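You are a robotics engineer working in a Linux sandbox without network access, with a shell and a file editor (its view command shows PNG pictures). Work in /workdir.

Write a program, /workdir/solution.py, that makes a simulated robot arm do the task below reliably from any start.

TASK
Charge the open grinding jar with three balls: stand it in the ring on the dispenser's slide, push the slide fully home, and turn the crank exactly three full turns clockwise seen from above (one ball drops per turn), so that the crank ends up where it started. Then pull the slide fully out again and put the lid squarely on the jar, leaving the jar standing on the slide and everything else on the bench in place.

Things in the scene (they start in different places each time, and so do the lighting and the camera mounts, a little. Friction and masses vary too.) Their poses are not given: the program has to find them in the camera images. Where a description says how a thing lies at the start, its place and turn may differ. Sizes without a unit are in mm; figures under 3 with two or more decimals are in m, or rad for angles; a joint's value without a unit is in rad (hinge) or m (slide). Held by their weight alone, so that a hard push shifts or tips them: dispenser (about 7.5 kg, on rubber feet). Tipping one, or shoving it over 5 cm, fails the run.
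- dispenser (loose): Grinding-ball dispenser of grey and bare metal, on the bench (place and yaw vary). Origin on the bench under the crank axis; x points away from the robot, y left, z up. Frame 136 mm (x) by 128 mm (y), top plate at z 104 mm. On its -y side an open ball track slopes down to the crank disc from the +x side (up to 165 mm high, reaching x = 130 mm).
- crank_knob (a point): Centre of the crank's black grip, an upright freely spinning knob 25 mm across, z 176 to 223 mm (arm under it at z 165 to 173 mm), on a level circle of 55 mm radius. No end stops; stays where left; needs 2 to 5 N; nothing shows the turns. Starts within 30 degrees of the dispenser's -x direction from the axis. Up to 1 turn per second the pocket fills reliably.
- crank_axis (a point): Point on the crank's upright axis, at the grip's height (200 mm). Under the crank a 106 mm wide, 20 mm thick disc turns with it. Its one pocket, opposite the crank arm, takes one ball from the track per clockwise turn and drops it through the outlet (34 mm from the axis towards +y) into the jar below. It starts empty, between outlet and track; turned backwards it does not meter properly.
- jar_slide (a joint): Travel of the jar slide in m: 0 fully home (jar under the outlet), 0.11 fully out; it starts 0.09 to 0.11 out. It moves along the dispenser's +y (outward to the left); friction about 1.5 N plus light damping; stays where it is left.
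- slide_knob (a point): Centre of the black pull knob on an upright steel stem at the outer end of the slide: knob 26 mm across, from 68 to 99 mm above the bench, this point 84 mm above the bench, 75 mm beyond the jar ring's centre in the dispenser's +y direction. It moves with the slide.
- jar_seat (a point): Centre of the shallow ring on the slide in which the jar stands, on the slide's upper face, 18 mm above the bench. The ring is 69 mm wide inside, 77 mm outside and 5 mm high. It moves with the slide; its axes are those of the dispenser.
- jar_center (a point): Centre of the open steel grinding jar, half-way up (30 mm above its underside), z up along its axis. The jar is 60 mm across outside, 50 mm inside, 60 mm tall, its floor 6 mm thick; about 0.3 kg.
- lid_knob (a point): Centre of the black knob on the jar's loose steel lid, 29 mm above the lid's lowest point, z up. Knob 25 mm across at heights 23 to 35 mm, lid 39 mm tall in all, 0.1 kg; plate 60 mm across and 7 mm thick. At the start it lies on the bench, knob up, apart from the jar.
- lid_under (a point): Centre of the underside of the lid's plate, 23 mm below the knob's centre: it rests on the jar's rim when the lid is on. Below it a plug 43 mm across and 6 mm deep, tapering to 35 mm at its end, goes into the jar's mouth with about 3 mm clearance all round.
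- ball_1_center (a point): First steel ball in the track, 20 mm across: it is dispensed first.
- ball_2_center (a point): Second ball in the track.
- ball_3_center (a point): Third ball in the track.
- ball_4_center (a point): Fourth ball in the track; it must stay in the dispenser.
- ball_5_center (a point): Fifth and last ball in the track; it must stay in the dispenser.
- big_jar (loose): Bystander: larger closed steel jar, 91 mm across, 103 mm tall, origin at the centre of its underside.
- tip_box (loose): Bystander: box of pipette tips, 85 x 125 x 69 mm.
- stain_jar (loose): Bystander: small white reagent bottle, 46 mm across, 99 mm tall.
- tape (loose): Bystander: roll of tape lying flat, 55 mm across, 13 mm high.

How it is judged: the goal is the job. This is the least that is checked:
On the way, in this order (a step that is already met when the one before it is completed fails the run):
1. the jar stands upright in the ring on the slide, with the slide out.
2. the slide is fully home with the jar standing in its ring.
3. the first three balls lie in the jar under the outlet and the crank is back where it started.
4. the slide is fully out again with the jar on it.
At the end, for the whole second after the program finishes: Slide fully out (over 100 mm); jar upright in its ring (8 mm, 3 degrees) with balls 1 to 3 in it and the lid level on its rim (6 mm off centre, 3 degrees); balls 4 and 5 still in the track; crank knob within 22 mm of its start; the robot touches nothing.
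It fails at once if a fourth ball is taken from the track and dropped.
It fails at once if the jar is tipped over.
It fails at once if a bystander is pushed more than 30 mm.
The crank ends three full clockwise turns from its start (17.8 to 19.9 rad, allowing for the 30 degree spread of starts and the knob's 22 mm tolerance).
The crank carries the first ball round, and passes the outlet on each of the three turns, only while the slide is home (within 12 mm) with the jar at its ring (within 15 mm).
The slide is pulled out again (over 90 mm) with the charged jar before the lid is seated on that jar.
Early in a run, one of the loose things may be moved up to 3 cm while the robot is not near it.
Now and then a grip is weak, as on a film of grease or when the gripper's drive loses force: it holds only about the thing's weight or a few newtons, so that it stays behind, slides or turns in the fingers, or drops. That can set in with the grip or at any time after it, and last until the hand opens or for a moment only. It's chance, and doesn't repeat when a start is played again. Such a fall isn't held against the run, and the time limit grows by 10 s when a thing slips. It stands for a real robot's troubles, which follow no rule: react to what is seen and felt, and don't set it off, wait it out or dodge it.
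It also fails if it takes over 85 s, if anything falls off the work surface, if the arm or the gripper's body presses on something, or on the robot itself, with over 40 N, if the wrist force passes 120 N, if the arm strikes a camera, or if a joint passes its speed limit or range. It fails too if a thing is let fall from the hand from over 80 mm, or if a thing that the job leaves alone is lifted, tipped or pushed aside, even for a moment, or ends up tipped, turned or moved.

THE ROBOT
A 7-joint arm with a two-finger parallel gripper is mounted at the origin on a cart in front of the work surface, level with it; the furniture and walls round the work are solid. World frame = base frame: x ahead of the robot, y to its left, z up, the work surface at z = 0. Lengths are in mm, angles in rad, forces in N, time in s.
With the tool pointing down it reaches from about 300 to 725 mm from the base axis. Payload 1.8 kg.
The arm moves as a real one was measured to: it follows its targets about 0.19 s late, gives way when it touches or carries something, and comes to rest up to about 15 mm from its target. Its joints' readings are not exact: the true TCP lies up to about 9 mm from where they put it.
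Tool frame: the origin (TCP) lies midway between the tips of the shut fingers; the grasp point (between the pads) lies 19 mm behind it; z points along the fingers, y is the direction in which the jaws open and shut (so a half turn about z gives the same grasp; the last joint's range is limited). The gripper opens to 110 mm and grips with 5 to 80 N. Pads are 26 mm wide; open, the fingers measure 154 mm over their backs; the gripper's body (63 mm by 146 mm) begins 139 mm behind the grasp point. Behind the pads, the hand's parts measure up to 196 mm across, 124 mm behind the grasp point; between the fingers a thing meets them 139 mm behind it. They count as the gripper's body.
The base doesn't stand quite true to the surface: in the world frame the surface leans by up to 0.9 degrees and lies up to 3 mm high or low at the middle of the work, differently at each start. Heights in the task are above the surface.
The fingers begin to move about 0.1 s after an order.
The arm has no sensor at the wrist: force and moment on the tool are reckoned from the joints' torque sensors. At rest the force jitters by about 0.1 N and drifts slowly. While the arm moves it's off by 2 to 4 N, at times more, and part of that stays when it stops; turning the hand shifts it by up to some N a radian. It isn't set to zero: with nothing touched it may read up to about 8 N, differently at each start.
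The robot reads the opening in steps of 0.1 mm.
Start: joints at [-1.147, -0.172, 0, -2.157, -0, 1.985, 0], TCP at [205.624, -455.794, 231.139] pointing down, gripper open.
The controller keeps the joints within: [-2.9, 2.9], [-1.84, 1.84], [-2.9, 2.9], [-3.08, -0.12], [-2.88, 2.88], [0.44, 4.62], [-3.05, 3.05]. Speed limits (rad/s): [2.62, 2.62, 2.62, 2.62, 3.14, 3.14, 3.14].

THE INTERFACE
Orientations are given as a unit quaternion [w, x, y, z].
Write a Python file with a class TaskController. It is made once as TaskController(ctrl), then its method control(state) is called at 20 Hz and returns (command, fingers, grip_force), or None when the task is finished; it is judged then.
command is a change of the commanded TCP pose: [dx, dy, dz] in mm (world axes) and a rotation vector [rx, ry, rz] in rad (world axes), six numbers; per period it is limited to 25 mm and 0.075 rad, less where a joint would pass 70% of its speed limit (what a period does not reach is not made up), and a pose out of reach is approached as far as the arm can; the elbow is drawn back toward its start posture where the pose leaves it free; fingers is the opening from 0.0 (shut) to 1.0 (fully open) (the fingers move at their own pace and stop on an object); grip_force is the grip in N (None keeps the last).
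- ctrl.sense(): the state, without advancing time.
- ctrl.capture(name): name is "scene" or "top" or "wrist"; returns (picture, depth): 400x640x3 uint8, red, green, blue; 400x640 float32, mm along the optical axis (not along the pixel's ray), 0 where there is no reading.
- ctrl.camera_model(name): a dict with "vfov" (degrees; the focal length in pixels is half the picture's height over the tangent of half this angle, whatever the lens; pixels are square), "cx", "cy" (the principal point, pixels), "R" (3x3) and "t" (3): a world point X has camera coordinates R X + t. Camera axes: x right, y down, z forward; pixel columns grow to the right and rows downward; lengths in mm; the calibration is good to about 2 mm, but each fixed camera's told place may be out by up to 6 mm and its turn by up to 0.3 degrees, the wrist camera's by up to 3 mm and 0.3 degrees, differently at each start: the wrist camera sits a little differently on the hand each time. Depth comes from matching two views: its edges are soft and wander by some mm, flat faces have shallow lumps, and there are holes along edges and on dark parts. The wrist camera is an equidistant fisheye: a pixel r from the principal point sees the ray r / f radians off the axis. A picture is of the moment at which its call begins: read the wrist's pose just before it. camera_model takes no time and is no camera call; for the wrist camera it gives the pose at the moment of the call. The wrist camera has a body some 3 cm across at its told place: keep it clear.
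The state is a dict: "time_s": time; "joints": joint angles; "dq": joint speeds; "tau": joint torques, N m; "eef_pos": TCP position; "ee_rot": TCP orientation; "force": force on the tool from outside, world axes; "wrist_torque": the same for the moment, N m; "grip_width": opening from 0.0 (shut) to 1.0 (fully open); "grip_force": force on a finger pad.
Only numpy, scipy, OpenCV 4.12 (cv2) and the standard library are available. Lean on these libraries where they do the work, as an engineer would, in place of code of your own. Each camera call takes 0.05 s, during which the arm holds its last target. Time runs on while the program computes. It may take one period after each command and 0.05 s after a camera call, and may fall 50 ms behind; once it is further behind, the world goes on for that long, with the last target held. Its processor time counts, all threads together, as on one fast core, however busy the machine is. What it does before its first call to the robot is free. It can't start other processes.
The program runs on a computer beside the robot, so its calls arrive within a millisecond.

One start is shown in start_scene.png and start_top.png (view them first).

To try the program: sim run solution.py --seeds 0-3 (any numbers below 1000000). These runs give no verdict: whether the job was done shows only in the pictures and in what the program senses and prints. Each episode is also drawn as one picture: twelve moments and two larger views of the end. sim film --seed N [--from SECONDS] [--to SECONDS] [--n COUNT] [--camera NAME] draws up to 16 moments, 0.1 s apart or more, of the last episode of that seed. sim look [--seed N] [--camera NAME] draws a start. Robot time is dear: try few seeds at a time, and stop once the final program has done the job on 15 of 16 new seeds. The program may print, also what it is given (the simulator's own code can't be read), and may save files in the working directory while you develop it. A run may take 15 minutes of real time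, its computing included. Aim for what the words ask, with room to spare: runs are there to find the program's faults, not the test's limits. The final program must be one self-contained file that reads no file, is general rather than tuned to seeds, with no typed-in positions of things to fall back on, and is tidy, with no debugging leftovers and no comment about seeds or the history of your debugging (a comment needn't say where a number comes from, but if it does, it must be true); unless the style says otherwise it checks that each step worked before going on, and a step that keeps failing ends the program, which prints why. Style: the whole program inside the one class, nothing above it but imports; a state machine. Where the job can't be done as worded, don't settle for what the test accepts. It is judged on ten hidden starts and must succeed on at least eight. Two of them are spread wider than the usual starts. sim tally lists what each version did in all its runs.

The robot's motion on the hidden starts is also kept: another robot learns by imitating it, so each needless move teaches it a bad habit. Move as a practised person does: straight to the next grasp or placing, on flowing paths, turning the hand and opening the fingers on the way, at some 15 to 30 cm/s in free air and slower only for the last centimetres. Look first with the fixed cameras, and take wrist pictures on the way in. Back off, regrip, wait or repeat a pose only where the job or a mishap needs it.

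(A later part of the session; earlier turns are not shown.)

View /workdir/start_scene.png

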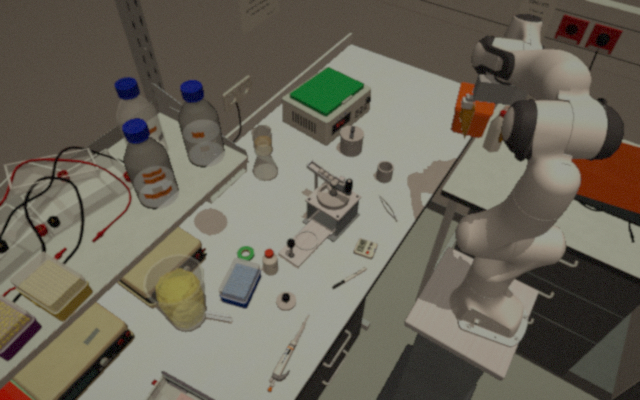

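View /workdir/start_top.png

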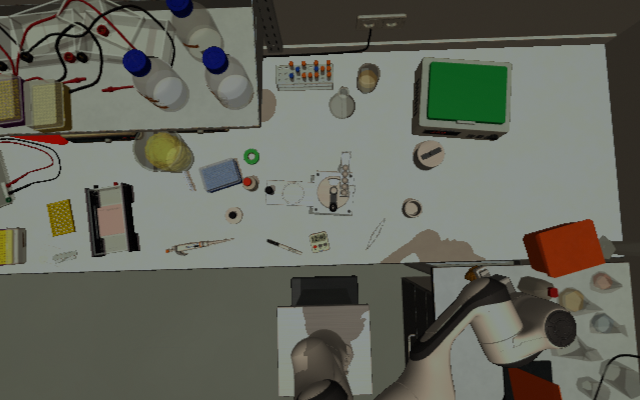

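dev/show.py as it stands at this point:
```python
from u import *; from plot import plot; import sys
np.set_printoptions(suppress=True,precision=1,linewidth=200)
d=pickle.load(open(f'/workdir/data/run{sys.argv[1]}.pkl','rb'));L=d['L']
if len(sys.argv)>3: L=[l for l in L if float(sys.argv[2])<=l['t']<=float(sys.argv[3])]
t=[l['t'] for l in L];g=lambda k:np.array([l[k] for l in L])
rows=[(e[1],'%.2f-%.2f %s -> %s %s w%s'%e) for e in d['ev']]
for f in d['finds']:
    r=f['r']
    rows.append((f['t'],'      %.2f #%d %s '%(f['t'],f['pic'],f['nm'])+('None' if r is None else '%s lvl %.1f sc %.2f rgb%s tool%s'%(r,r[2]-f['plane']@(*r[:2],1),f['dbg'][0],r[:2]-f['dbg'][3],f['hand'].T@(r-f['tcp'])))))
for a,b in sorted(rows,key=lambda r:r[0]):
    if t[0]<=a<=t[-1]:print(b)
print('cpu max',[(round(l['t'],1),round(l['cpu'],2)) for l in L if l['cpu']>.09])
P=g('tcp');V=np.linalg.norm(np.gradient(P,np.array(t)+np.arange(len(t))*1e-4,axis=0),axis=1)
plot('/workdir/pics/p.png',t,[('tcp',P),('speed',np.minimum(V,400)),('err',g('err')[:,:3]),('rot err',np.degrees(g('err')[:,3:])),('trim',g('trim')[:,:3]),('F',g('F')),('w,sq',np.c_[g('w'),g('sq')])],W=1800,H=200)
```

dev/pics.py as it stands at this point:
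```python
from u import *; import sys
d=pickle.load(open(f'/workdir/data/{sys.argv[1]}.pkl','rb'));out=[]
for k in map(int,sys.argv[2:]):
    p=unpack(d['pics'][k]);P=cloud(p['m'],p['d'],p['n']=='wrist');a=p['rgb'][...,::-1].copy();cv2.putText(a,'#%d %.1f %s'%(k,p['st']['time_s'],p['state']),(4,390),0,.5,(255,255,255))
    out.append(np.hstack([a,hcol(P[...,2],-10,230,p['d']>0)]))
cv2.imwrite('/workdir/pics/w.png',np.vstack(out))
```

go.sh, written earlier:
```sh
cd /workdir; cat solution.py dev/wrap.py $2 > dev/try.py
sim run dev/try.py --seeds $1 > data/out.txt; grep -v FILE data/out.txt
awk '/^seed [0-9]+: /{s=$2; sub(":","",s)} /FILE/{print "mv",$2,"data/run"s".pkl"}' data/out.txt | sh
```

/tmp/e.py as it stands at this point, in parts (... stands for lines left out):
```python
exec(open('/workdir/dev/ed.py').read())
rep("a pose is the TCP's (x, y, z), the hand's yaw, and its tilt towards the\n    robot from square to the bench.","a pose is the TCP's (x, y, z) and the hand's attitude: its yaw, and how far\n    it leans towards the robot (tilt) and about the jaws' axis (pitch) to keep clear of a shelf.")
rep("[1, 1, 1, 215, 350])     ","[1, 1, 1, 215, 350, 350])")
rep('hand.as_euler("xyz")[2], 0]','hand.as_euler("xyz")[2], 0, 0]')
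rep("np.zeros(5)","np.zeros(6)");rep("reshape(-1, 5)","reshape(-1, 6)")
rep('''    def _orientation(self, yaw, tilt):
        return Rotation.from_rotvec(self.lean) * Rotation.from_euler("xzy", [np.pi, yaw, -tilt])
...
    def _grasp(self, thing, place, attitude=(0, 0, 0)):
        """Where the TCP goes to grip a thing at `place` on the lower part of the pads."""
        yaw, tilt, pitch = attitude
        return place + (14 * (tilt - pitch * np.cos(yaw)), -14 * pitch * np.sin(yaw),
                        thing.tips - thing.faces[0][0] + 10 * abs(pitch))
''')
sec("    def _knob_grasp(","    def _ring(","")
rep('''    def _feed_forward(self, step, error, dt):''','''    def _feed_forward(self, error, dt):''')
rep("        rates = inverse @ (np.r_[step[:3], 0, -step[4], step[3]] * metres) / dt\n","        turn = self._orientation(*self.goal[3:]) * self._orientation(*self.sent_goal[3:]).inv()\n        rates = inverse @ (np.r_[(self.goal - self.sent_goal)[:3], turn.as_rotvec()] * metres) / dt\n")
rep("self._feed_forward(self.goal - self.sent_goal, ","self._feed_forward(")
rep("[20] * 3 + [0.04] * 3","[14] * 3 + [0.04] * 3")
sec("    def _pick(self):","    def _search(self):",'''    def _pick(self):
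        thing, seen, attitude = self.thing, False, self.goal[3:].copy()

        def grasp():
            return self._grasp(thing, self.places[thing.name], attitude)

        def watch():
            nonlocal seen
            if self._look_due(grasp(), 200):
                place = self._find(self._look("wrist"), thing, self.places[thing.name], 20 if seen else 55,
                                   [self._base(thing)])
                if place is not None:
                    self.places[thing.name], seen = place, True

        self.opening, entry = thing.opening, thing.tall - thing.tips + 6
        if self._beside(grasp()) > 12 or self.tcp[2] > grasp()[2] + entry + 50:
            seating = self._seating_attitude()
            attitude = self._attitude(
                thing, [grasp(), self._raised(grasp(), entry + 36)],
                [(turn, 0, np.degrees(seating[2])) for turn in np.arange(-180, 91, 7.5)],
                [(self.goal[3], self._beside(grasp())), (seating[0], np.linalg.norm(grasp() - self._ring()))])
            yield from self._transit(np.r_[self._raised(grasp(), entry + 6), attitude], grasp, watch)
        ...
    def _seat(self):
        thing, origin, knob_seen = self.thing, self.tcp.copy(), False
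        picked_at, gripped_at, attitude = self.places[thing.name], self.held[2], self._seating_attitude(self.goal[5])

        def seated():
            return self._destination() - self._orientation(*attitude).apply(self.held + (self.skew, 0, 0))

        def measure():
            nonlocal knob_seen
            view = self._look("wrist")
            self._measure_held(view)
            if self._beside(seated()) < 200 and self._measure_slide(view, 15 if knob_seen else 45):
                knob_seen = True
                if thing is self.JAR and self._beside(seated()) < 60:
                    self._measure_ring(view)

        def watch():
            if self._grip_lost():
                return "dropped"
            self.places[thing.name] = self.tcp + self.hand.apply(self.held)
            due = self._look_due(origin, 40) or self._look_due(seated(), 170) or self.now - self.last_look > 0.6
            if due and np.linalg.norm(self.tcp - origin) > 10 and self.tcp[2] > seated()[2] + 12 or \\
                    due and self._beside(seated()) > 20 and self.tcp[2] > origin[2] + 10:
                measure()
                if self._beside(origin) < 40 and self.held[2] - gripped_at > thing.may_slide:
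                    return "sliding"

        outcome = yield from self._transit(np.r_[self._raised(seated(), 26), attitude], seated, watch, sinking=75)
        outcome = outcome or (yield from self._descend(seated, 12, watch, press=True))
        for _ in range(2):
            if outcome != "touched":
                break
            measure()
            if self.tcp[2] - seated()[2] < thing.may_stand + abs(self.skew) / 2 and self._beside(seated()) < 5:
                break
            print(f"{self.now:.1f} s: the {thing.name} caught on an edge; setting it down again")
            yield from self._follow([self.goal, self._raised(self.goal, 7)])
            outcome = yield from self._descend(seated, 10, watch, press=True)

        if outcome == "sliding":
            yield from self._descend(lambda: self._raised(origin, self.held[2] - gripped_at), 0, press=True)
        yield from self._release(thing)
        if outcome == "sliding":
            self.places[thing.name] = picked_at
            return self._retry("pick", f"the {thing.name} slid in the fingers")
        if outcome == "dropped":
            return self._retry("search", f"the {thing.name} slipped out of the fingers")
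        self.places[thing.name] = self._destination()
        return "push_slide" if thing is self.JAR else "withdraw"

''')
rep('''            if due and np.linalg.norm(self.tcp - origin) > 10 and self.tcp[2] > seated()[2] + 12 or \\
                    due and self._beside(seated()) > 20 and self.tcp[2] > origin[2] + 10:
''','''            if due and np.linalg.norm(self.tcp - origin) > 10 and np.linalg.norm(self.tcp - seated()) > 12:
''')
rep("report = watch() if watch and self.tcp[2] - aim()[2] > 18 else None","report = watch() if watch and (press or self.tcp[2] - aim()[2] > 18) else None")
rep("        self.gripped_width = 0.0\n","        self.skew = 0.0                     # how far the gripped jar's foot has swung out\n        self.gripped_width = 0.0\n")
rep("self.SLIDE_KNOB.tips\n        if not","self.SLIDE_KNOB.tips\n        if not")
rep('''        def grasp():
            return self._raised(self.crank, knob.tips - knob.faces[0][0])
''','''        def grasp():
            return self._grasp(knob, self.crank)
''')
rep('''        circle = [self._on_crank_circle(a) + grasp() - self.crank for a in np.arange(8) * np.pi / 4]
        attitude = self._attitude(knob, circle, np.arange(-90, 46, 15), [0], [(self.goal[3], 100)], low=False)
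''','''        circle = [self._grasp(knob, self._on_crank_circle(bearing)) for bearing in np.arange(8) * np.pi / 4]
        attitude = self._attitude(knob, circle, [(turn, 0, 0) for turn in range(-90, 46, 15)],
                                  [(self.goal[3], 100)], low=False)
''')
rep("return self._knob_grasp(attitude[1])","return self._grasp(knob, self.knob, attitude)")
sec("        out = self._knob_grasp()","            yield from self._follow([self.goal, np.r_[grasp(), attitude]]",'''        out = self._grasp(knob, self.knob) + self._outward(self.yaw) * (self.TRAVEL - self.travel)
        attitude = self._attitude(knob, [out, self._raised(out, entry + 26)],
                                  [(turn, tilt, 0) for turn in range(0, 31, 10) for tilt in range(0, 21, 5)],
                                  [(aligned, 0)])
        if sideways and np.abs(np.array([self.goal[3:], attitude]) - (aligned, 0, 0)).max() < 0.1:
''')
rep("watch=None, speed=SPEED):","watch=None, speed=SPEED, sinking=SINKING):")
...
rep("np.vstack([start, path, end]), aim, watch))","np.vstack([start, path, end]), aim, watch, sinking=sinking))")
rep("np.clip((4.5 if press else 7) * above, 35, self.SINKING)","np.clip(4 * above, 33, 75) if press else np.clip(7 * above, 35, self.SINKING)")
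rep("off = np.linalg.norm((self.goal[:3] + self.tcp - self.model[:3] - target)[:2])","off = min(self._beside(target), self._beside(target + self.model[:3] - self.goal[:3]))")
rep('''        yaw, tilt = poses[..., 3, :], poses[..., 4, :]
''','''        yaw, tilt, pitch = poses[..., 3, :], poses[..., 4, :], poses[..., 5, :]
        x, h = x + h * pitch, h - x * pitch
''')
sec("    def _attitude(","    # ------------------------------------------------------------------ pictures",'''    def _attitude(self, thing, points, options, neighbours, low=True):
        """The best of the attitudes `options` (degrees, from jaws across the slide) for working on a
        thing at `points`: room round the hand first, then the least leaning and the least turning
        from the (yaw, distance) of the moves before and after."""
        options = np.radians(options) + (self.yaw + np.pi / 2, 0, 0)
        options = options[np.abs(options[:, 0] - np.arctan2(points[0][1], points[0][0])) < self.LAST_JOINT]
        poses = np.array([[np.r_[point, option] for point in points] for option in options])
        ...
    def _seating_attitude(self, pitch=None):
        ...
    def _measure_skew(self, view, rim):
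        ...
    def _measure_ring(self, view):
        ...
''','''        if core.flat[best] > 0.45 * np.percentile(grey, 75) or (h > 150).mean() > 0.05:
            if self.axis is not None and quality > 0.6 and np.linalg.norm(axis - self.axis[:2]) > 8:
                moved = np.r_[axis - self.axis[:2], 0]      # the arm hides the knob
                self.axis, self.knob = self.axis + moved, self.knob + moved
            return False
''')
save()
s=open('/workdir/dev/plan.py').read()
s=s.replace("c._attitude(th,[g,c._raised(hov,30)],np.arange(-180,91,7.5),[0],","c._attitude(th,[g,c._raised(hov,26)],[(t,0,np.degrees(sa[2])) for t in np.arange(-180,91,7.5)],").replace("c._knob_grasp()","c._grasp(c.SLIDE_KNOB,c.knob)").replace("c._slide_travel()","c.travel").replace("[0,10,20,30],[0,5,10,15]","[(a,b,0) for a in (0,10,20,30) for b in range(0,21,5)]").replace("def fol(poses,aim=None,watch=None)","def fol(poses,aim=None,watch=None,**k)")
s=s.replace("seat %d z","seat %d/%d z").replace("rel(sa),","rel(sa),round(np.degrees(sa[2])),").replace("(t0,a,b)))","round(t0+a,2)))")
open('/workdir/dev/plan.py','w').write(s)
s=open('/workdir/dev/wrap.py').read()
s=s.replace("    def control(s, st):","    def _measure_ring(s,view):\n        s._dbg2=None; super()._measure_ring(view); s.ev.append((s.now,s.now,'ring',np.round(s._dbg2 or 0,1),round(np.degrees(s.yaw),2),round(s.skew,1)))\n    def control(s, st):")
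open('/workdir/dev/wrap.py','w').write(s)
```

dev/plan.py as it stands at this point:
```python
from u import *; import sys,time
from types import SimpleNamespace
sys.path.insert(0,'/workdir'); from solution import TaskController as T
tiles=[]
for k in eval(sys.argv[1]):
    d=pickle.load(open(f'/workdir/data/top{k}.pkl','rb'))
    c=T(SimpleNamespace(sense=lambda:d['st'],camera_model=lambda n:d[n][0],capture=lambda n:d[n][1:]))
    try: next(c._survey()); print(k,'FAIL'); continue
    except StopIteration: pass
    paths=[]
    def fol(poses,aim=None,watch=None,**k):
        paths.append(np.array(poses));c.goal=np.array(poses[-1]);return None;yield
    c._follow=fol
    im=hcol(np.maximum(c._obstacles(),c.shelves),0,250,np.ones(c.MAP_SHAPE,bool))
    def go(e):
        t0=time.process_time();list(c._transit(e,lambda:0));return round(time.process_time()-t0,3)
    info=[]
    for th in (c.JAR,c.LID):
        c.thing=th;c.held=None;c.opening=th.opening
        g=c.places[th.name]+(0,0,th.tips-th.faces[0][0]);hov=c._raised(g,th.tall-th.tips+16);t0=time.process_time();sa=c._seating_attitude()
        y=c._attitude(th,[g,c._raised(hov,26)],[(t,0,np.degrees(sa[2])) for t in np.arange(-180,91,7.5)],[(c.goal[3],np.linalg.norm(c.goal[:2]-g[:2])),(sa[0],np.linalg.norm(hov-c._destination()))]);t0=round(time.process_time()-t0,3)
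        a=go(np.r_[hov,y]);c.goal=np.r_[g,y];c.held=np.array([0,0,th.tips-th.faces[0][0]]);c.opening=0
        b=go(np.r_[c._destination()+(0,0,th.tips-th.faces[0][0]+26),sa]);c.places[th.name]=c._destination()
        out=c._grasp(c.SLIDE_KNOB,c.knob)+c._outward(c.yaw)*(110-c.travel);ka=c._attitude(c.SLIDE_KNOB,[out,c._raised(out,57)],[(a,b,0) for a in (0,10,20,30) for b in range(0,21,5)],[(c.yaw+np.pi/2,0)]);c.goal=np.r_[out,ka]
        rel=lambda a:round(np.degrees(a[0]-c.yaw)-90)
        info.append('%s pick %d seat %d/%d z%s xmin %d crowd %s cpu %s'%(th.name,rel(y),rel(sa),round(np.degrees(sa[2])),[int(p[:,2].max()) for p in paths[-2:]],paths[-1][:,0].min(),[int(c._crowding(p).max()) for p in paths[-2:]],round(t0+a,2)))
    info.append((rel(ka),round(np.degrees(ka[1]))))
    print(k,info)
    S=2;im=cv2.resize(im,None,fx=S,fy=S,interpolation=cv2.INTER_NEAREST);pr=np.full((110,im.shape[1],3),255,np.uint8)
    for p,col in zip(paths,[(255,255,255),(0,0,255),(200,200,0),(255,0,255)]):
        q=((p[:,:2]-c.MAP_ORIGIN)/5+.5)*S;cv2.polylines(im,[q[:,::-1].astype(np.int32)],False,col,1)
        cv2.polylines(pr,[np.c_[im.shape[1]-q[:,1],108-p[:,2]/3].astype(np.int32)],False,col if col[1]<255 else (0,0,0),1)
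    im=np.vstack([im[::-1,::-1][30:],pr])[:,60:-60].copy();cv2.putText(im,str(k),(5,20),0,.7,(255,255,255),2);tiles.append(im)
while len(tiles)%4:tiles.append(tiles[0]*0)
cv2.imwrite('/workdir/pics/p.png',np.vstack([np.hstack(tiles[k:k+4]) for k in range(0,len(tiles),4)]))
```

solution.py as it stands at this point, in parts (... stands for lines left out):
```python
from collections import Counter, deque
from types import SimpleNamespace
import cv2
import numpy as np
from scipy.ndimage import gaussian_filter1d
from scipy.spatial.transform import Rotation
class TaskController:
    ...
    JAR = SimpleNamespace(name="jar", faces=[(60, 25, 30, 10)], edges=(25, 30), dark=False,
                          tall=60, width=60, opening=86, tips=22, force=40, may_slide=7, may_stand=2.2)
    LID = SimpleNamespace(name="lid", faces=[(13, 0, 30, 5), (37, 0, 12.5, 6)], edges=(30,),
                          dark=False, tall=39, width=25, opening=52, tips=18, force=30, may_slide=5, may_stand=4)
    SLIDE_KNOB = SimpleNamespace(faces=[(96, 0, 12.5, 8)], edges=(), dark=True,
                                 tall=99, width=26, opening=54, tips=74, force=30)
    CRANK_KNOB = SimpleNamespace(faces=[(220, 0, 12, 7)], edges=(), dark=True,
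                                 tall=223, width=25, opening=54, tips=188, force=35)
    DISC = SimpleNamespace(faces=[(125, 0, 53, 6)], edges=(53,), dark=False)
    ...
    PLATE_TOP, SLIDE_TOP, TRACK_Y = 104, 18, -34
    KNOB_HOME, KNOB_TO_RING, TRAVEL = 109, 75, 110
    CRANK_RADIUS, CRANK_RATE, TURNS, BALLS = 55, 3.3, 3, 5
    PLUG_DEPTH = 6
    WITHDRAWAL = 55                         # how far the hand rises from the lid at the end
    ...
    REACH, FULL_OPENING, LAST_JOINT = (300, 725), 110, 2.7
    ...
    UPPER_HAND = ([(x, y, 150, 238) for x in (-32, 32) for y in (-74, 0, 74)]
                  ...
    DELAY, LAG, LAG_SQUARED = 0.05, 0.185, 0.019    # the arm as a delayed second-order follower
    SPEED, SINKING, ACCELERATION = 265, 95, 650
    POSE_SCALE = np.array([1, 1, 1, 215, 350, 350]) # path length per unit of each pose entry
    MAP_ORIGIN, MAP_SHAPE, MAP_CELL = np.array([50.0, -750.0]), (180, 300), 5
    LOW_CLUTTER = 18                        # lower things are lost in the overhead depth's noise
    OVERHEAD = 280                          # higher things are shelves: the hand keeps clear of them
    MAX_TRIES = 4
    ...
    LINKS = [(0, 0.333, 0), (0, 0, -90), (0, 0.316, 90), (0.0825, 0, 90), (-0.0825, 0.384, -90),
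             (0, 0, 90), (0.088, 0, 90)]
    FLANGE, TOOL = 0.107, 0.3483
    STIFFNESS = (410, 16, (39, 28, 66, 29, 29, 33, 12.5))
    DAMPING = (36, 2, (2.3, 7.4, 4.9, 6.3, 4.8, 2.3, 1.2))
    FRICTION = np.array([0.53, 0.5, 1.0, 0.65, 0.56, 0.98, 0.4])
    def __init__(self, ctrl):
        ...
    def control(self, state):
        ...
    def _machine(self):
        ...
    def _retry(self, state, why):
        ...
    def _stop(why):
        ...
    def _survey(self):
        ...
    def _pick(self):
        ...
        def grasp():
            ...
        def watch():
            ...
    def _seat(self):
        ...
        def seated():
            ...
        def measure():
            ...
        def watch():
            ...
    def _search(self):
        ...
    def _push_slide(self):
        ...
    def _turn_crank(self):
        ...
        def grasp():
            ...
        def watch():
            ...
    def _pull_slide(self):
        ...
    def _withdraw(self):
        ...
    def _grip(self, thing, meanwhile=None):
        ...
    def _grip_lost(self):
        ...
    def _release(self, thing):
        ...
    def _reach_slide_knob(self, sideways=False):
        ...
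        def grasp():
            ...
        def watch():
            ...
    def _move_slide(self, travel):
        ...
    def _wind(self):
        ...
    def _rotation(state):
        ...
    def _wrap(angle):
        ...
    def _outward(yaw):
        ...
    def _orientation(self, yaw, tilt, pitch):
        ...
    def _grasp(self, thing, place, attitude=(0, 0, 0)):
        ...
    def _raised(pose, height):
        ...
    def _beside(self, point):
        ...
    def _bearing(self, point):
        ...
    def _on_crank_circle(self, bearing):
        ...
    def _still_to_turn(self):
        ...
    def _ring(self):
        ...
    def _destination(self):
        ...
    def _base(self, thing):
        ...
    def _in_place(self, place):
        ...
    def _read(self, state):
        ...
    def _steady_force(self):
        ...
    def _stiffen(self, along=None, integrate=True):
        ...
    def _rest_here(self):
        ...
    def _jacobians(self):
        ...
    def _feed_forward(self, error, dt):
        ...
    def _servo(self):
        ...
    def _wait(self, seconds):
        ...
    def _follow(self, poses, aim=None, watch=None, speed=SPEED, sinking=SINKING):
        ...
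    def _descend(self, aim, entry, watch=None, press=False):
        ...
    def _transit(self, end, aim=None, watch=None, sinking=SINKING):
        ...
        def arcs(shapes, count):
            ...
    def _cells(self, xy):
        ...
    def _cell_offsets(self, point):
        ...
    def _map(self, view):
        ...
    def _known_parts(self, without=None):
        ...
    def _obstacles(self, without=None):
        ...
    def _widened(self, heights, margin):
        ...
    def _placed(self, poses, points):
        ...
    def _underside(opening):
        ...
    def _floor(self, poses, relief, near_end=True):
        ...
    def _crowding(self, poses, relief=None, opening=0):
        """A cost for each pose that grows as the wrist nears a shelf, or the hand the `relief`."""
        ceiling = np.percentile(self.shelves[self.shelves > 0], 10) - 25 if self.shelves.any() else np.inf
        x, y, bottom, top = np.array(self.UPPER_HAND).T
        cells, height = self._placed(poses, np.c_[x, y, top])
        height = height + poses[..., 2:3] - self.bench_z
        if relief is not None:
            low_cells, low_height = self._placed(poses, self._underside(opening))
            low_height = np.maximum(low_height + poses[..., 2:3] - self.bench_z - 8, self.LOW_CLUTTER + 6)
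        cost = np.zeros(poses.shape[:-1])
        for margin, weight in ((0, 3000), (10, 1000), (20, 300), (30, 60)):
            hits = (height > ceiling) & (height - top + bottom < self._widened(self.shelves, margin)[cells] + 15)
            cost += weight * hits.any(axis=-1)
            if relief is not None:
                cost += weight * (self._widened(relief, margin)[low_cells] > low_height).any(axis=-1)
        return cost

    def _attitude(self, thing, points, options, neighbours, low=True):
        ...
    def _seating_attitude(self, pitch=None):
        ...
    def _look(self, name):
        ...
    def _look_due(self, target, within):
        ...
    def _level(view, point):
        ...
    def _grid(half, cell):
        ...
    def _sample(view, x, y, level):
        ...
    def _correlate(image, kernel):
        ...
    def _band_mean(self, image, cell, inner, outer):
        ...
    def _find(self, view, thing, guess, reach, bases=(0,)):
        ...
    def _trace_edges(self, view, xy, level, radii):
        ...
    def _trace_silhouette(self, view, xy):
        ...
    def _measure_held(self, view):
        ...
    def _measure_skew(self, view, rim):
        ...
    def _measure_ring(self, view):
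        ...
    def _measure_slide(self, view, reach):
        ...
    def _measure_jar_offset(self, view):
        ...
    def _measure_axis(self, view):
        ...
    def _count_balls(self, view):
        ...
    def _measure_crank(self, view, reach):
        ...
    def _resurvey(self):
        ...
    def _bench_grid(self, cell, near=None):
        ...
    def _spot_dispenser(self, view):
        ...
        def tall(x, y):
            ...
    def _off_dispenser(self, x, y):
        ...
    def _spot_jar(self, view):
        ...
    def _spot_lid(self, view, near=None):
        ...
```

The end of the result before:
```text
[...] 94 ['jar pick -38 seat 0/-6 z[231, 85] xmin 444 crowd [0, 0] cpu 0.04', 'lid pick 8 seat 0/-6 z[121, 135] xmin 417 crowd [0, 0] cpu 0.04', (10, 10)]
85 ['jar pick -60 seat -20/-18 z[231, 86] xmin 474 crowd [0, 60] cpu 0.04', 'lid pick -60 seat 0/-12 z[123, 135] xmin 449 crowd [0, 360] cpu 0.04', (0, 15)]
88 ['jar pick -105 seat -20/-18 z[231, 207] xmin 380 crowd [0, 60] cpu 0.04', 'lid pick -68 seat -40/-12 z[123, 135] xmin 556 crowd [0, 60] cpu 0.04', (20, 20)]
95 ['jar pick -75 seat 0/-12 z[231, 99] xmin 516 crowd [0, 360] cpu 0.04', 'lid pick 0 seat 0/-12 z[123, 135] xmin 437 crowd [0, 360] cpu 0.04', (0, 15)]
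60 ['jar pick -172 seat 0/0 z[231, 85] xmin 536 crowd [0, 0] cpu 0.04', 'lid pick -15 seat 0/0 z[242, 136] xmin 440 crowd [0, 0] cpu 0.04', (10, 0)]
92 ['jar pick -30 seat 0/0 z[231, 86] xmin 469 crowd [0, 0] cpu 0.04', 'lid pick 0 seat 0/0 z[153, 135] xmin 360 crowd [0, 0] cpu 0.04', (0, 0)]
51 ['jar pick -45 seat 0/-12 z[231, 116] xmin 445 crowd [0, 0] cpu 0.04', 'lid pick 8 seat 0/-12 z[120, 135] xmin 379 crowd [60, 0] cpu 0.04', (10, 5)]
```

```bash
cd /workdir; cat > /tmp/e.py <<'E'
exec(open('/workdir/dev/ed.py').read())
sec("    def _attitude(","    # ------------------------------------------------------------------ pictures",'''    def _attitudes(self, thing, points, turns, leans, neighbours, low=True):
        """Attitudes for working on a thing at `points`, and their costs, by turn from jaws across
        the slide and by lean (tilt, pitch), in degrees. Room round the hand counts most, then little
        leaning, and little turning from the (yaw, distance) of the moves before and after."""
        options = np.radians([[(turn + 90, *lean) for lean in leans] for turn in turns]) + (self.yaw, 0, 0)
        poses = np.array([np.concatenate(np.broadcast_arrays(point, options), axis=2) for point in points])
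        cost = self._crowding(poses, self._obstacles(thing) if low else None, thing.opening).max(axis=0)
        cost += np.abs(options[..., 1:]) @ self.POSE_SCALE[4:]
        for yaw, distance in neighbours:
            cost += np.hypot(distance + 50, self.POSE_SCALE[3] * (options[..., 0] - yaw))
        cost[np.abs(options[..., 0] - np.arctan2(points[0][1], points[0][0])) > self.LAST_JOINT] = np.inf
        return options, cost

    @staticmethod
    def _cheapest(options, cost):
        return options.reshape(-1, 3)[cost.argmin()]

    def _seating_attitudes(self, leans):
        seat = self._grasp(self.thing, self._destination())
        turns = range(-20, 41, 10) if self.thing is self.JAR else range(-60, 91, 10)
        return self._attitudes(self.thing, [self._raised(seat, height) for height in (0, 30, 62)], turns, leans,
                               [(self.yaw + np.pi / 2, 0)] * 2)

    def _picking_attitude(self):
        """The thing is carried level, so the pitch has to suit the seating as well."""
        grasp = self._grasp(self.thing, self.places[self.thing.name])
        leans = [(0, pitch) for pitch in range(-18, 19, 6)]
        options, cost = self._attitudes(
            self.thing, [self._raised(grasp, height) for height in (0, 40, 80)], np.arange(-180, 91, 7.5), leans,
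            [(self.goal[3], self._beside(grasp)), (self.yaw + np.pi / 2, np.linalg.norm(grasp - self._ring()))])
        return self._cheapest(options, cost + self._seating_attitudes(leans)[1].min(axis=0))

''')
sec("            seating = self._seating_attitude()","            yield from self._transit(np.r_[self._raised(grasp(), entry + 6)","            attitude = self._picking_attitude()\n")
rep("        picked_at, gripped_at, attitude = self.places[thing.name], self.held[2], self._seating_attitude(self.goal[5])\n","        picked_at, gripped_at = self.places[thing.name], self.held[2]\n        attitude = self._cheapest(*self._seating_attitudes([np.degrees(self.goal[4:])]))\n")
rep('''self._attitude(knob, circle, [(turn, 0, 0) for turn in range(-90, 46, 15)],
                                  [(self.goal[3], 100)], low=False)''','''self._cheapest(*self._attitudes(knob, circle, range(-90, 46, 15), [(0, 0)],
                                                   [(self.goal[3], 100)], low=False))''')
sec("        attitude = self._attitude(knob, [out","        if sideways and np",'''        attitude = self._cheapest(*self._attitudes(knob, [out, self._raised(out, entry + 26)], range(0, 31, 10),
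                                                   [(tilt, 0) for tilt in range(0, 21, 5)], [(aligned, 0)]))
''')
rep("(20, 300), (30, 60))","(20, 200), (30, 30))")
save()
s=open('/workdir/dev/plan.py').read()
a=s.index("sa=c._seating_attitude()");b=s.index("t0=round(time")
s=s[:a]+"y=c._picking_attitude();sa=c._cheapest(*c._seating_attitudes([np.degrees(y[1:])]));"+s[b:]
s=s.replace("ka=c._attitude(c.SLIDE_KNOB,[out,c._raised(out,57)],[(a,b,0) for a in (0,10,20,30) for b in range(0,21,5)],[(c.yaw+np.pi/2,0)])","ka=c._cheapest(*c._attitudes(c.SLIDE_KNOB,[out,c._raised(out,57)],(0,10,20,30),[(b,0) for b in range(0,21,5)],[(c.yaw+np.pi/2,0)]))")
open('/workdir/dev/plan.py','w').write(s)
E
python3 /tmp/e.py;  OMP_NUM_THREADS=1 python3 dev/plan.py "[0,2,4,9,13,12,15,19,24,26,28,31,45,94,85,88,95,60,92,51]"; bash dev/go.sh 88,15,24; for s in 88 15 24; do python3 dev/show.py $s | grep -E "ring|seat/desc|cpu"; done; python3 dev/show.py 88 >/dev/null
```

View /workdir/pics/p.png

```text
0 ['jar pick -90 seat 0/0 z[231, 124] xmin 323 crowd [0, 0] cpu 0.04', 'lid pick 0 seat 0/0 z[119, 136] xmin 422 crowd [0, 0] cpu 0.04', (0, 0)]
2 ['jar pick -90 seat 0/0 z[231, 86] xmin 392 crowd [0, 0] cpu 0.04', 'lid pick 0 seat 0/0 z[119, 135] xmin 460 crowd [0, 0] cpu 0.04', (0, 0)]
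4 ['jar pick -105 seat -10/-12 z[231, 99] xmin 402 crowd [0, 0] cpu 0.04', 'lid pick 0 seat -10/-12 z[120, 135] xmin 464 crowd [0, 0] cpu 0.04', (0, 5)]
9 ['jar pick -15 seat 0/0 z[231, 85] xmin 491 crowd [0, 0] cpu 0.04', 'lid pick 0 seat 0/0 z[153, 135] xmin 399 crowd [30, 0] cpu 0.04', (0, 0)]
13 ['jar pick -37 seat 0/0 z[231, 85] xmin 411 crowd [0, 0] cpu 0.04', 'lid pick 0 seat 0/0 z[119, 135] xmin 416 crowd [30, 0] cpu 0.04', (0, 0)]
12 ['jar pick -60 seat 0/0 z[231, 86] xmin 440 crowd [0, 0] cpu 0.04', 'lid pick -68 seat 0/0 z[119, 135] xmin 444 crowd [0, 0] cpu 0.04', (0, 0)]
15 ['jar pick -105 seat 20/18 z[231, 136] xmin 431 crowd [0, 0] cpu 0.04', 'lid pick 0 seat 30/12 z[120, 135] xmin 477 crowd [30, 30] cpu 0.04', (0, 5)]
19 ['jar pick -98 seat -10/-12 z[245, 85] xmin 499 crowd [30, 0] cpu 0.04', 'lid pick 0 seat 0/0 z[200, 142] xmin 367 crowd [0, 0] cpu 0.04', (0, 0)]
24 ['jar pick -37 seat 0/0 z[231, 85] xmin 366 crowd [0, 0] cpu 0.04', 'lid pick 0 seat 0/0 z[200, 203] xmin 491 crowd [0, 0] cpu 0.04', (0, 0)]
26 ['jar pick -90 seat 0/0 z[231, 93] xmin 417 crowd [0, 30] cpu 0.04', 'lid pick 0 seat 0/0 z[121, 135] xmin 444 crowd [30, 30] cpu 0.04', (0, 10)]
28 ['jar pick -52 seat 0/-12 z[231, 86] xmin 426 crowd [230, 0] cpu 0.04', 'lid pick 0 seat 0/0 z[119, 135] xmin 394 crowd [0, 0] cpu 0.04', (0, 0)]
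31 ['jar pick -98 seat 0/-6 z[231, 138] xmin 551 crowd [30, 0] cpu 0.04', 'lid pick 0 seat 0/0 z[122, 135] xmin 444 crowd [0, 0] cpu 0.04', (0, 10)]
45 ['jar pick -45 seat 0/0 z[231, 85] xmin 405 crowd [0, 0] cpu 0.04', 'lid pick 22 seat 0/0 z[209, 142] xmin 429 crowd [30, 0] cpu 0.04', (0, 10)]
94 ['jar pick -37 seat 0/0 z[231, 85] xmin 444 crowd [0, 30] cpu 0.04', 'lid pick 8 seat 0/0 z[120, 135] xmin 417 crowd [30, 30] cpu 0.04', (10, 5)]
85 ['jar pick -45 seat -20/-18 z[231, 86] xmin 474 crowd [0, 30] cpu 0.04', 'lid pick -45 seat 0/-12 z[123, 155] xmin 449 crowd [0, 230] cpu 0.04', (0, 15)]
88 ['jar pick -98 seat -20/-18 z[231, 207] xmin 380 crowd [0, 30] cpu 0.04', 'lid pick -68 seat 10/-12 z[123, 135] xmin 549 crowd [30, 230] cpu 0.04', (0, 15)]
95 ['jar pick -75 seat 0/-12 z[231, 99] xmin 516 crowd [0, 230] cpu 0.04', 'lid pick 0 seat 0/-12 z[123, 135] xmin 437 crowd [0, 230] cpu 0.04', (0, 15)]
60 ['jar pick -37 seat 0/-6 z[231, 86] xmin 508 crowd [30, 30] cpu 0.04', 'lid pick -15 seat 0/0 z[242, 136] xmin 440 crowd [0, 0] cpu 0.04', (10, 0)]
92 ['jar pick -30 seat 0/0 z[231, 86] xmin 469 crowd [0, 0] cpu 0.04', 'lid pick 0 seat 0/0 z[153, 135] xmin 360 crowd [0, 0] cpu 0.04', (0, 0)]
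51 ['jar pick -45 seat 20/0 z[231, 85] xmin 456 crowd [0, 30] cpu 0.04', 'lid pick 8 seat -10/-6 z[120, 144] xmin 400 crowd [30, 30] cpu 0.04', (10, 5)]
seed 88: stopped at 17.26 s: the arm or the gripper's body pressed on something with over 40 N (gripper body/arm wrist3 on shelf_2_c1) (17.26 s, 0.46 s of it while the program computed)
  peaks (forces smoothed over 0.04 s; joint_speed as a share of its limit): {'wrist_N': 41.83, 'joint_speed': 0.33}
  printed:
    11.1 s: the jar does not stand in the ring; trying again
seed 15: ran (34.33 s, 0.82 s of it while the program computed)
  peaks (forces smoothed over 0.04 s; joint_speed as a share of its limit): {'wrist_N': 7.53, 'joint_speed': 0.4}
  printed:
    balls [-0.4, -19.2]
    Done: the jar is charged and closed.
seed 24: ran (37.62 s, 0.92 s of it while the program computed)
  peaks (forces smoothed over 0.04 s; joint_speed as a share of its limit): {'wrist_N': 9.74, 'joint_speed': 0.42}
  printed:
    5.2 s: the fingers missed the jar; trying again
    balls [-1.1, -19.3]
    Done: the jar is charged and closed.
seed 15 drawn, picture: /workdir/pics/film_50_15.png
seed 24 drawn, picture: /workdir/pics/film_50_24.png
seed 88 drawn, picture: /workdir/pics/film_50_88.png
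3 run
7.58-8.57 seat/descend -> touched [647.9 109.9  43.4] w57.0
31.18-33.53 seat/descend -> touched [653.3 127.3  94.2] w21.0
cpu max [(0.1, 0.24)]
7.63-7.63 ring -> [2416.2   -0.9   -1.1] 5.65 w0.0
7.98-7.98 ring -> [1872.4    0.5   -0.4] 5.5 w0.0
7.78-8.53 seat/descend -> touched [618.5 168.2  47.9] w57.7
8.58-8.58 ring -> [1762.4    0.9    0.6] 5.7 w0.0
30.79-31.54 seat/descend -> touched [617.6 178.8  97.4] w21.0
cpu max [(0.1, 0.23)]
9.45-9.45 ring -> [1446.7    0.     0.5] -4.12 w0.0
9.80-9.80 ring -> [2175.9    0.     0. ] -4.12 w0.0
9.55-10.30 seat/descend -> touched [503.3  81.3  42.4] w57.9
10.35-10.35 ring -> [2005.8    0.     0. ] -4.12 w0.0
34.12-34.92 seat/descend -> touched [502.6  84.5  93.1] w21.0
cpu max [(0.1, 0.22), (7.7, 0.1)]
```

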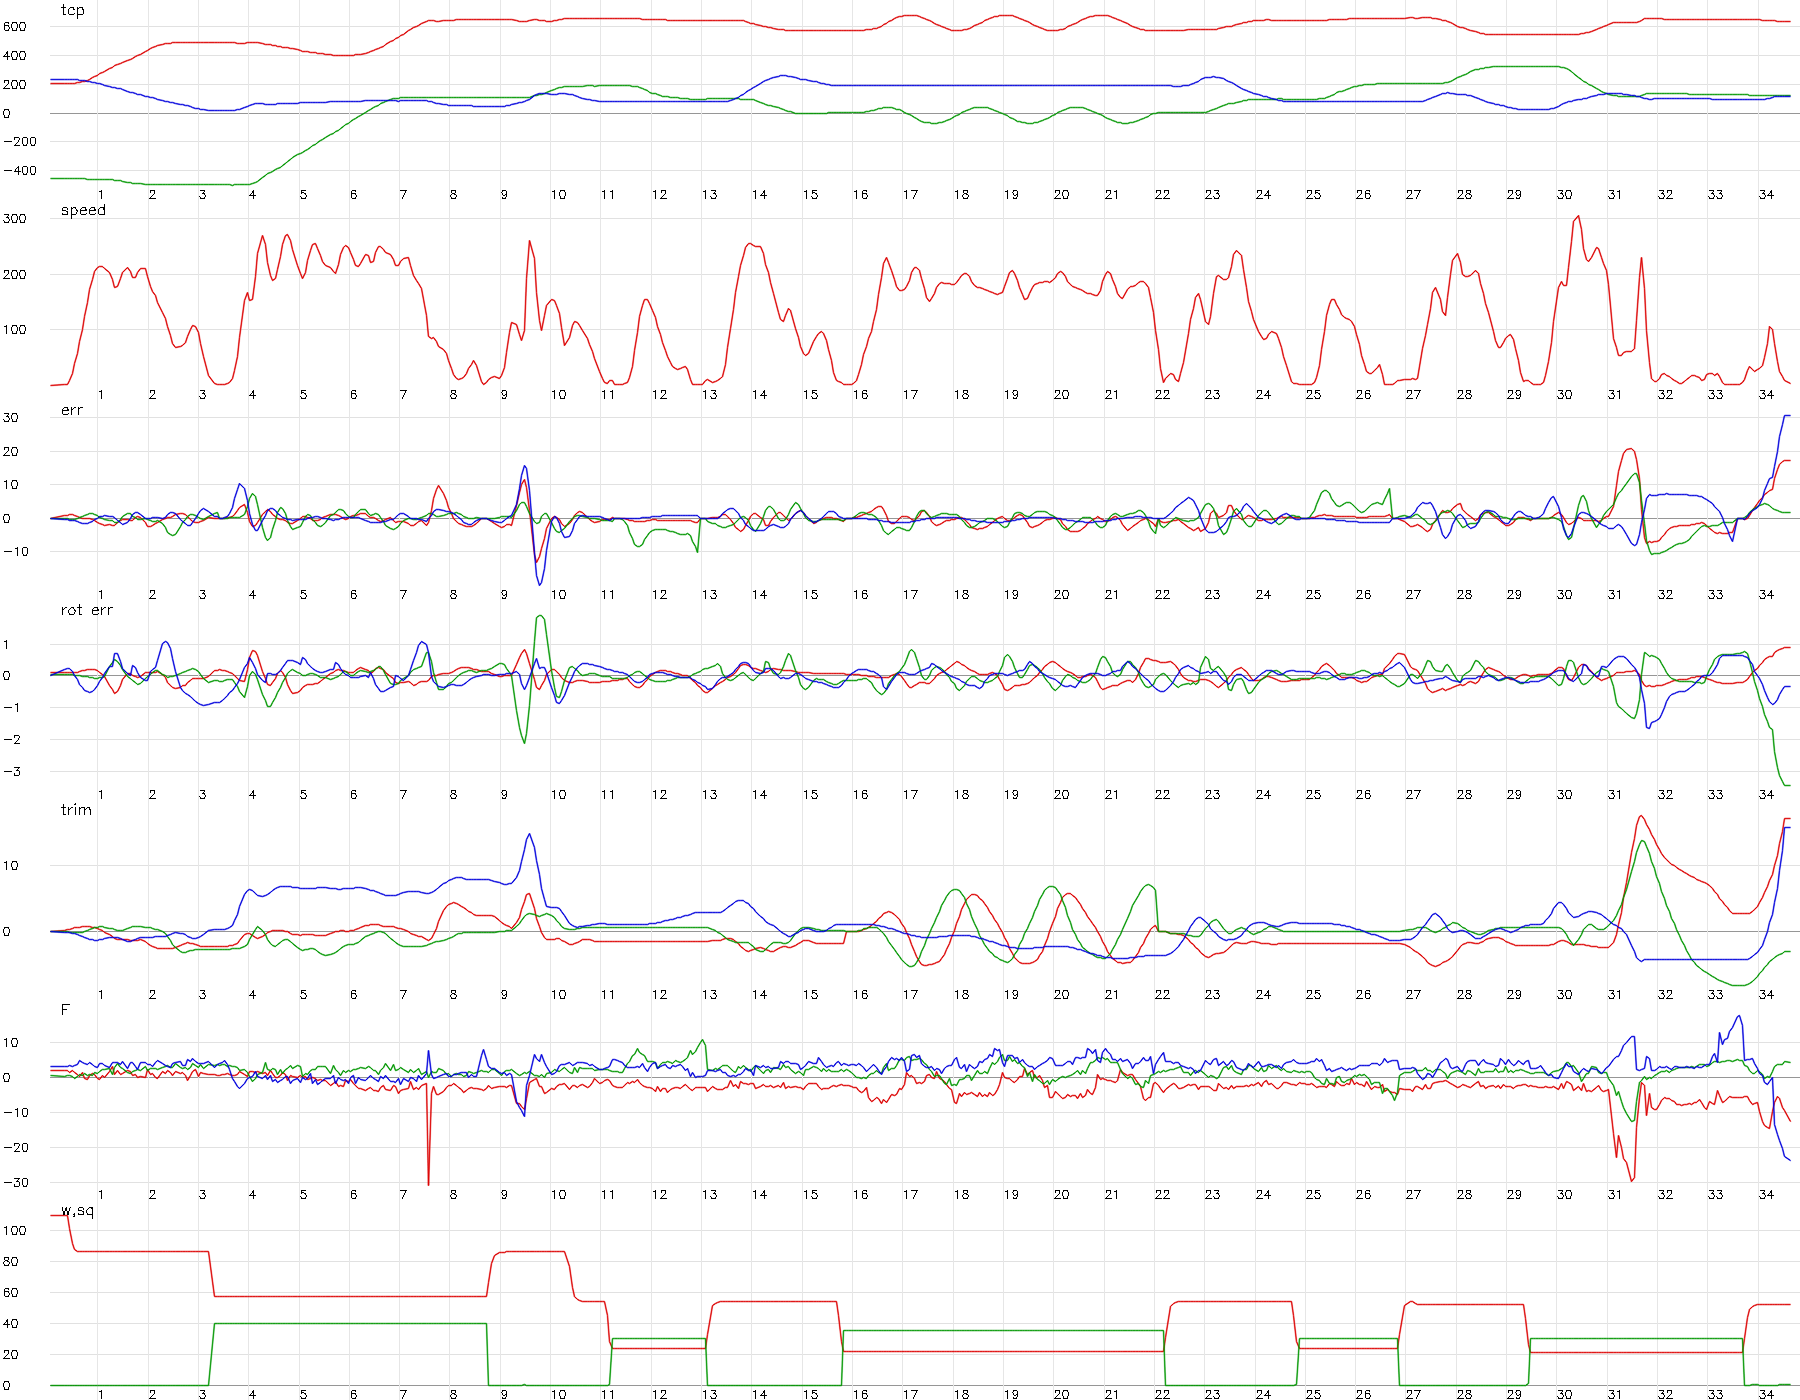

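```bash
cd /workdir; python3 dev/show.py 24 3 9 | cut -c1-150; python3 -c "
import pickle
d=pickle.load(open('data/run24.pkl','rb'))
for l in d['L']:
    if 4.2<l['t']<5.3: print(round(l['t'],2),round(l['w'],1),round(l['sq'],1),l['tcp'].round(1))"; sim film --seed 88 --from 6.5 --to 17 --n 16 --camera wrist
```

```text
      3.34 #2 JAR None
      3.69 #3 JAR None
0.05-3.89 pick/transit -> None [372.6 183.4  89.4] w86.0
      4.04 #4 JAR None
      4.39 #5 JAR None
3.89-4.64 pick/descend -> arrived [373.7 190.6  23. ] w86.0
4.97-5.17 pick/release -> None [374.6 190.7  20. ] w74.2
4.64-5.17 pick/grip -> False [374.6 190.7  20. ] w74.2
0.05-5.17 pick -> search [374.6 190.7  20. ] w74.2
5.17-5.92 search/transit -> None [377.2 191.3  95.6] w86.0
5.17-6.22 search -> pick [374.7 189.6 110.1] w86.0
      6.22 #7 JAR [392.9 209.2  63.7] lvl 58.4 sc 0.58 rgb[-1.  0.] tool[25.6 -0.4 46.9]
      6.22 #7 SLIDE_KNOB [508.  163.  104.1] lvl 96.0 sc 0.81 rgb[0. 0.] tool[ 68.6 117.1   9.8]
      6.60 #8 JAR [393.1 209.6  63.8] lvl 58.4 sc 0.61 rgb[-1. -1.] tool[25.2  0.2 46.5]
6.22-6.85 pick/transit -> None [388.5 204.8  95.7] w86.0
      6.95 #9 JAR [393.3 210.4  63.8] lvl 58.6 sc 0.66 rgb[-1.5  0. ] tool[ 4.4 -1.2 26.2]
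      7.30 #10 JAR [392.4 210.7  63.9] lvl 58.9 sc 0.67 rgb[-1.5 -0.5] tool[-1.1 -1.2 -4.3]
6.85-7.60 pick/descend -> arrived [391.9 210.6  28.1] w86.0
7.60-7.90 pick/grip -> True [391.5 210.4  24.5] w57.9
6.22-7.90 pick -> seat [391.5 210.4  24.5] w57.9
      8.40 #12 JAR [389.1 211.3  78.9] lvl 73.9 sc 0.63 rgb[-2. -1.] tool[  2.5  -2.1 -39.8]
      8.40 #12 SLIDE_KNOB [509.7 162.6 103.6] lvl 96.0 sc 0.79 rgb[ 2.2 -4.4] tool[ 61.9 114.1 -62.4]
      8.75 #13 JAR [408.8 183.2 114.5] lvl 109.3 sc 0.62 rgb[-1.5 -1. ] tool[  2.8  -0.7 -39.7]
      8.75 #13 SLIDE_KNOB [508.7 162.6 103.5] lvl 96.0 sc 0.76 rgb[0. 0.] tool[ 49.1  89.8 -25.7]
cpu max [(7.7, 0.1)]
4.24 86.0 0.0 [375.2 191.3  57.5]
4.29 86.0 0.0 [376.1 191.3  53.2]
4.39 86.0 0.0 [376.5 191.3  43.4]
4.44 86.0 0.0 [375.9 191.2  38.2]
4.49 86.0 0.0 [374.8 191.1  33.4]
4.54 86.0 0.0 [374.1 190.9  29.2]
4.59 86.0 0.0 [373.7 190.8  25.7]
4.64 86.0 0.0 [373.7 190.6  23. ]
4.74 86.0 0.0 [374.  190.2  20.2]
4.88 49.4 39.1 [374.5 189.6  19.9]
4.92 49.4 37.8 [374.4 189.8  19.9]
4.97 49.4 37.8 [374.3 190.1  19.9]
5.03 49.4 37.8 [374.3 190.2  19.9]
5.08 49.4 37.8 [374.3 190.3  19.9]
5.12 58.5 0.0 [374.4 190.4  19.9]
5.17 74.2 0.0 [374.6 190.7  20. ]
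5.22 81.9 0.0 [374.7 191.1  20.1]
5.28 84.6 0.0 [374.6 191.4  20.1]
picture: /workdir/pics/part_2_88.png
```

View /workdir/pics/part_2_88.png

```bash
cd /workdir; python3 dev/show.py 24 0 3.4 | cut -c1-150; python3 dev/pics.py run24 1 3 4
```

View /workdir/pics/w.png

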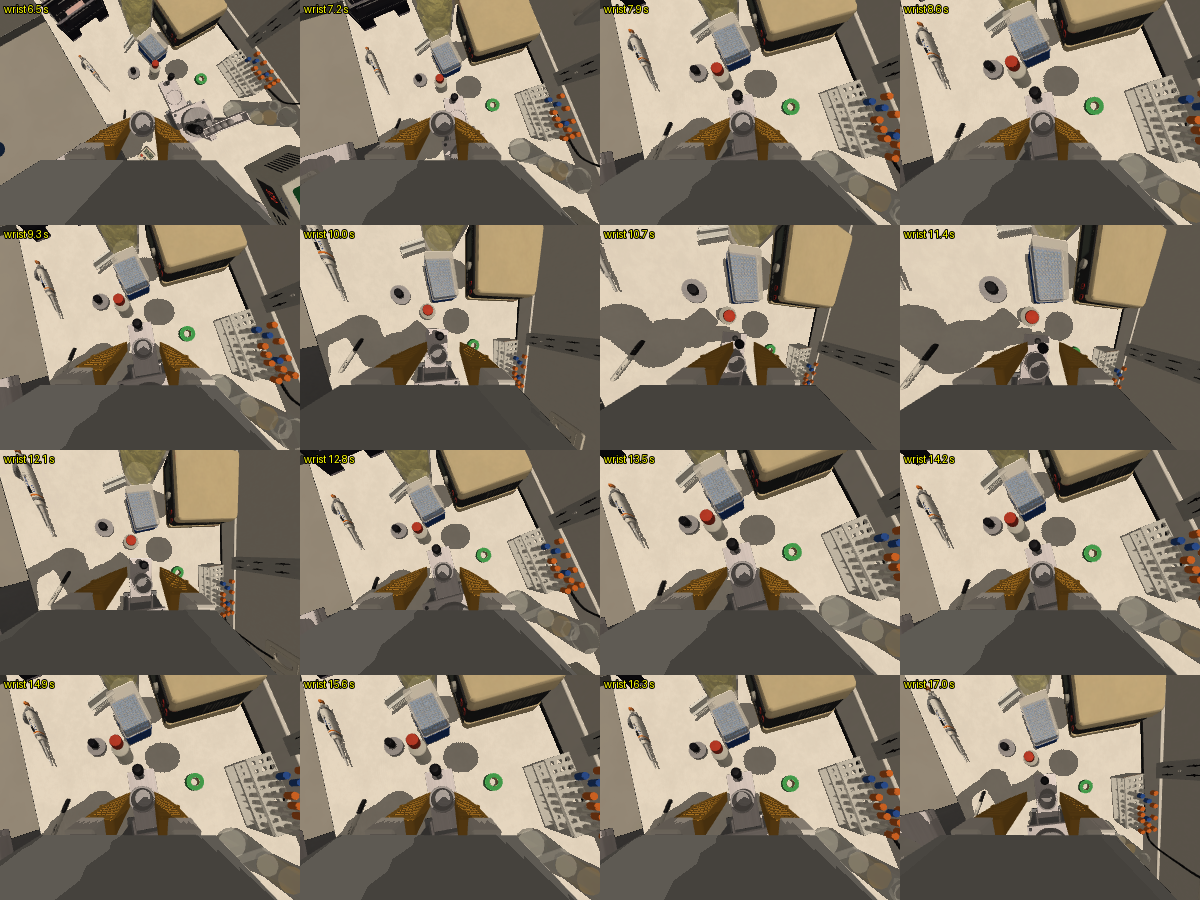

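```text
0.00-0.05 survey -> pick [ 206.  -456.3  232. ] w109.9
      2.99 #1 JAR [374.6 189.9  58.8] lvl 57.3 sc 0.60 rgb[0. 0.] tool[  98.2 -154.2  100. ]
      3.34 #2 JAR None
cpu max [(0.1, 0.22)]
```

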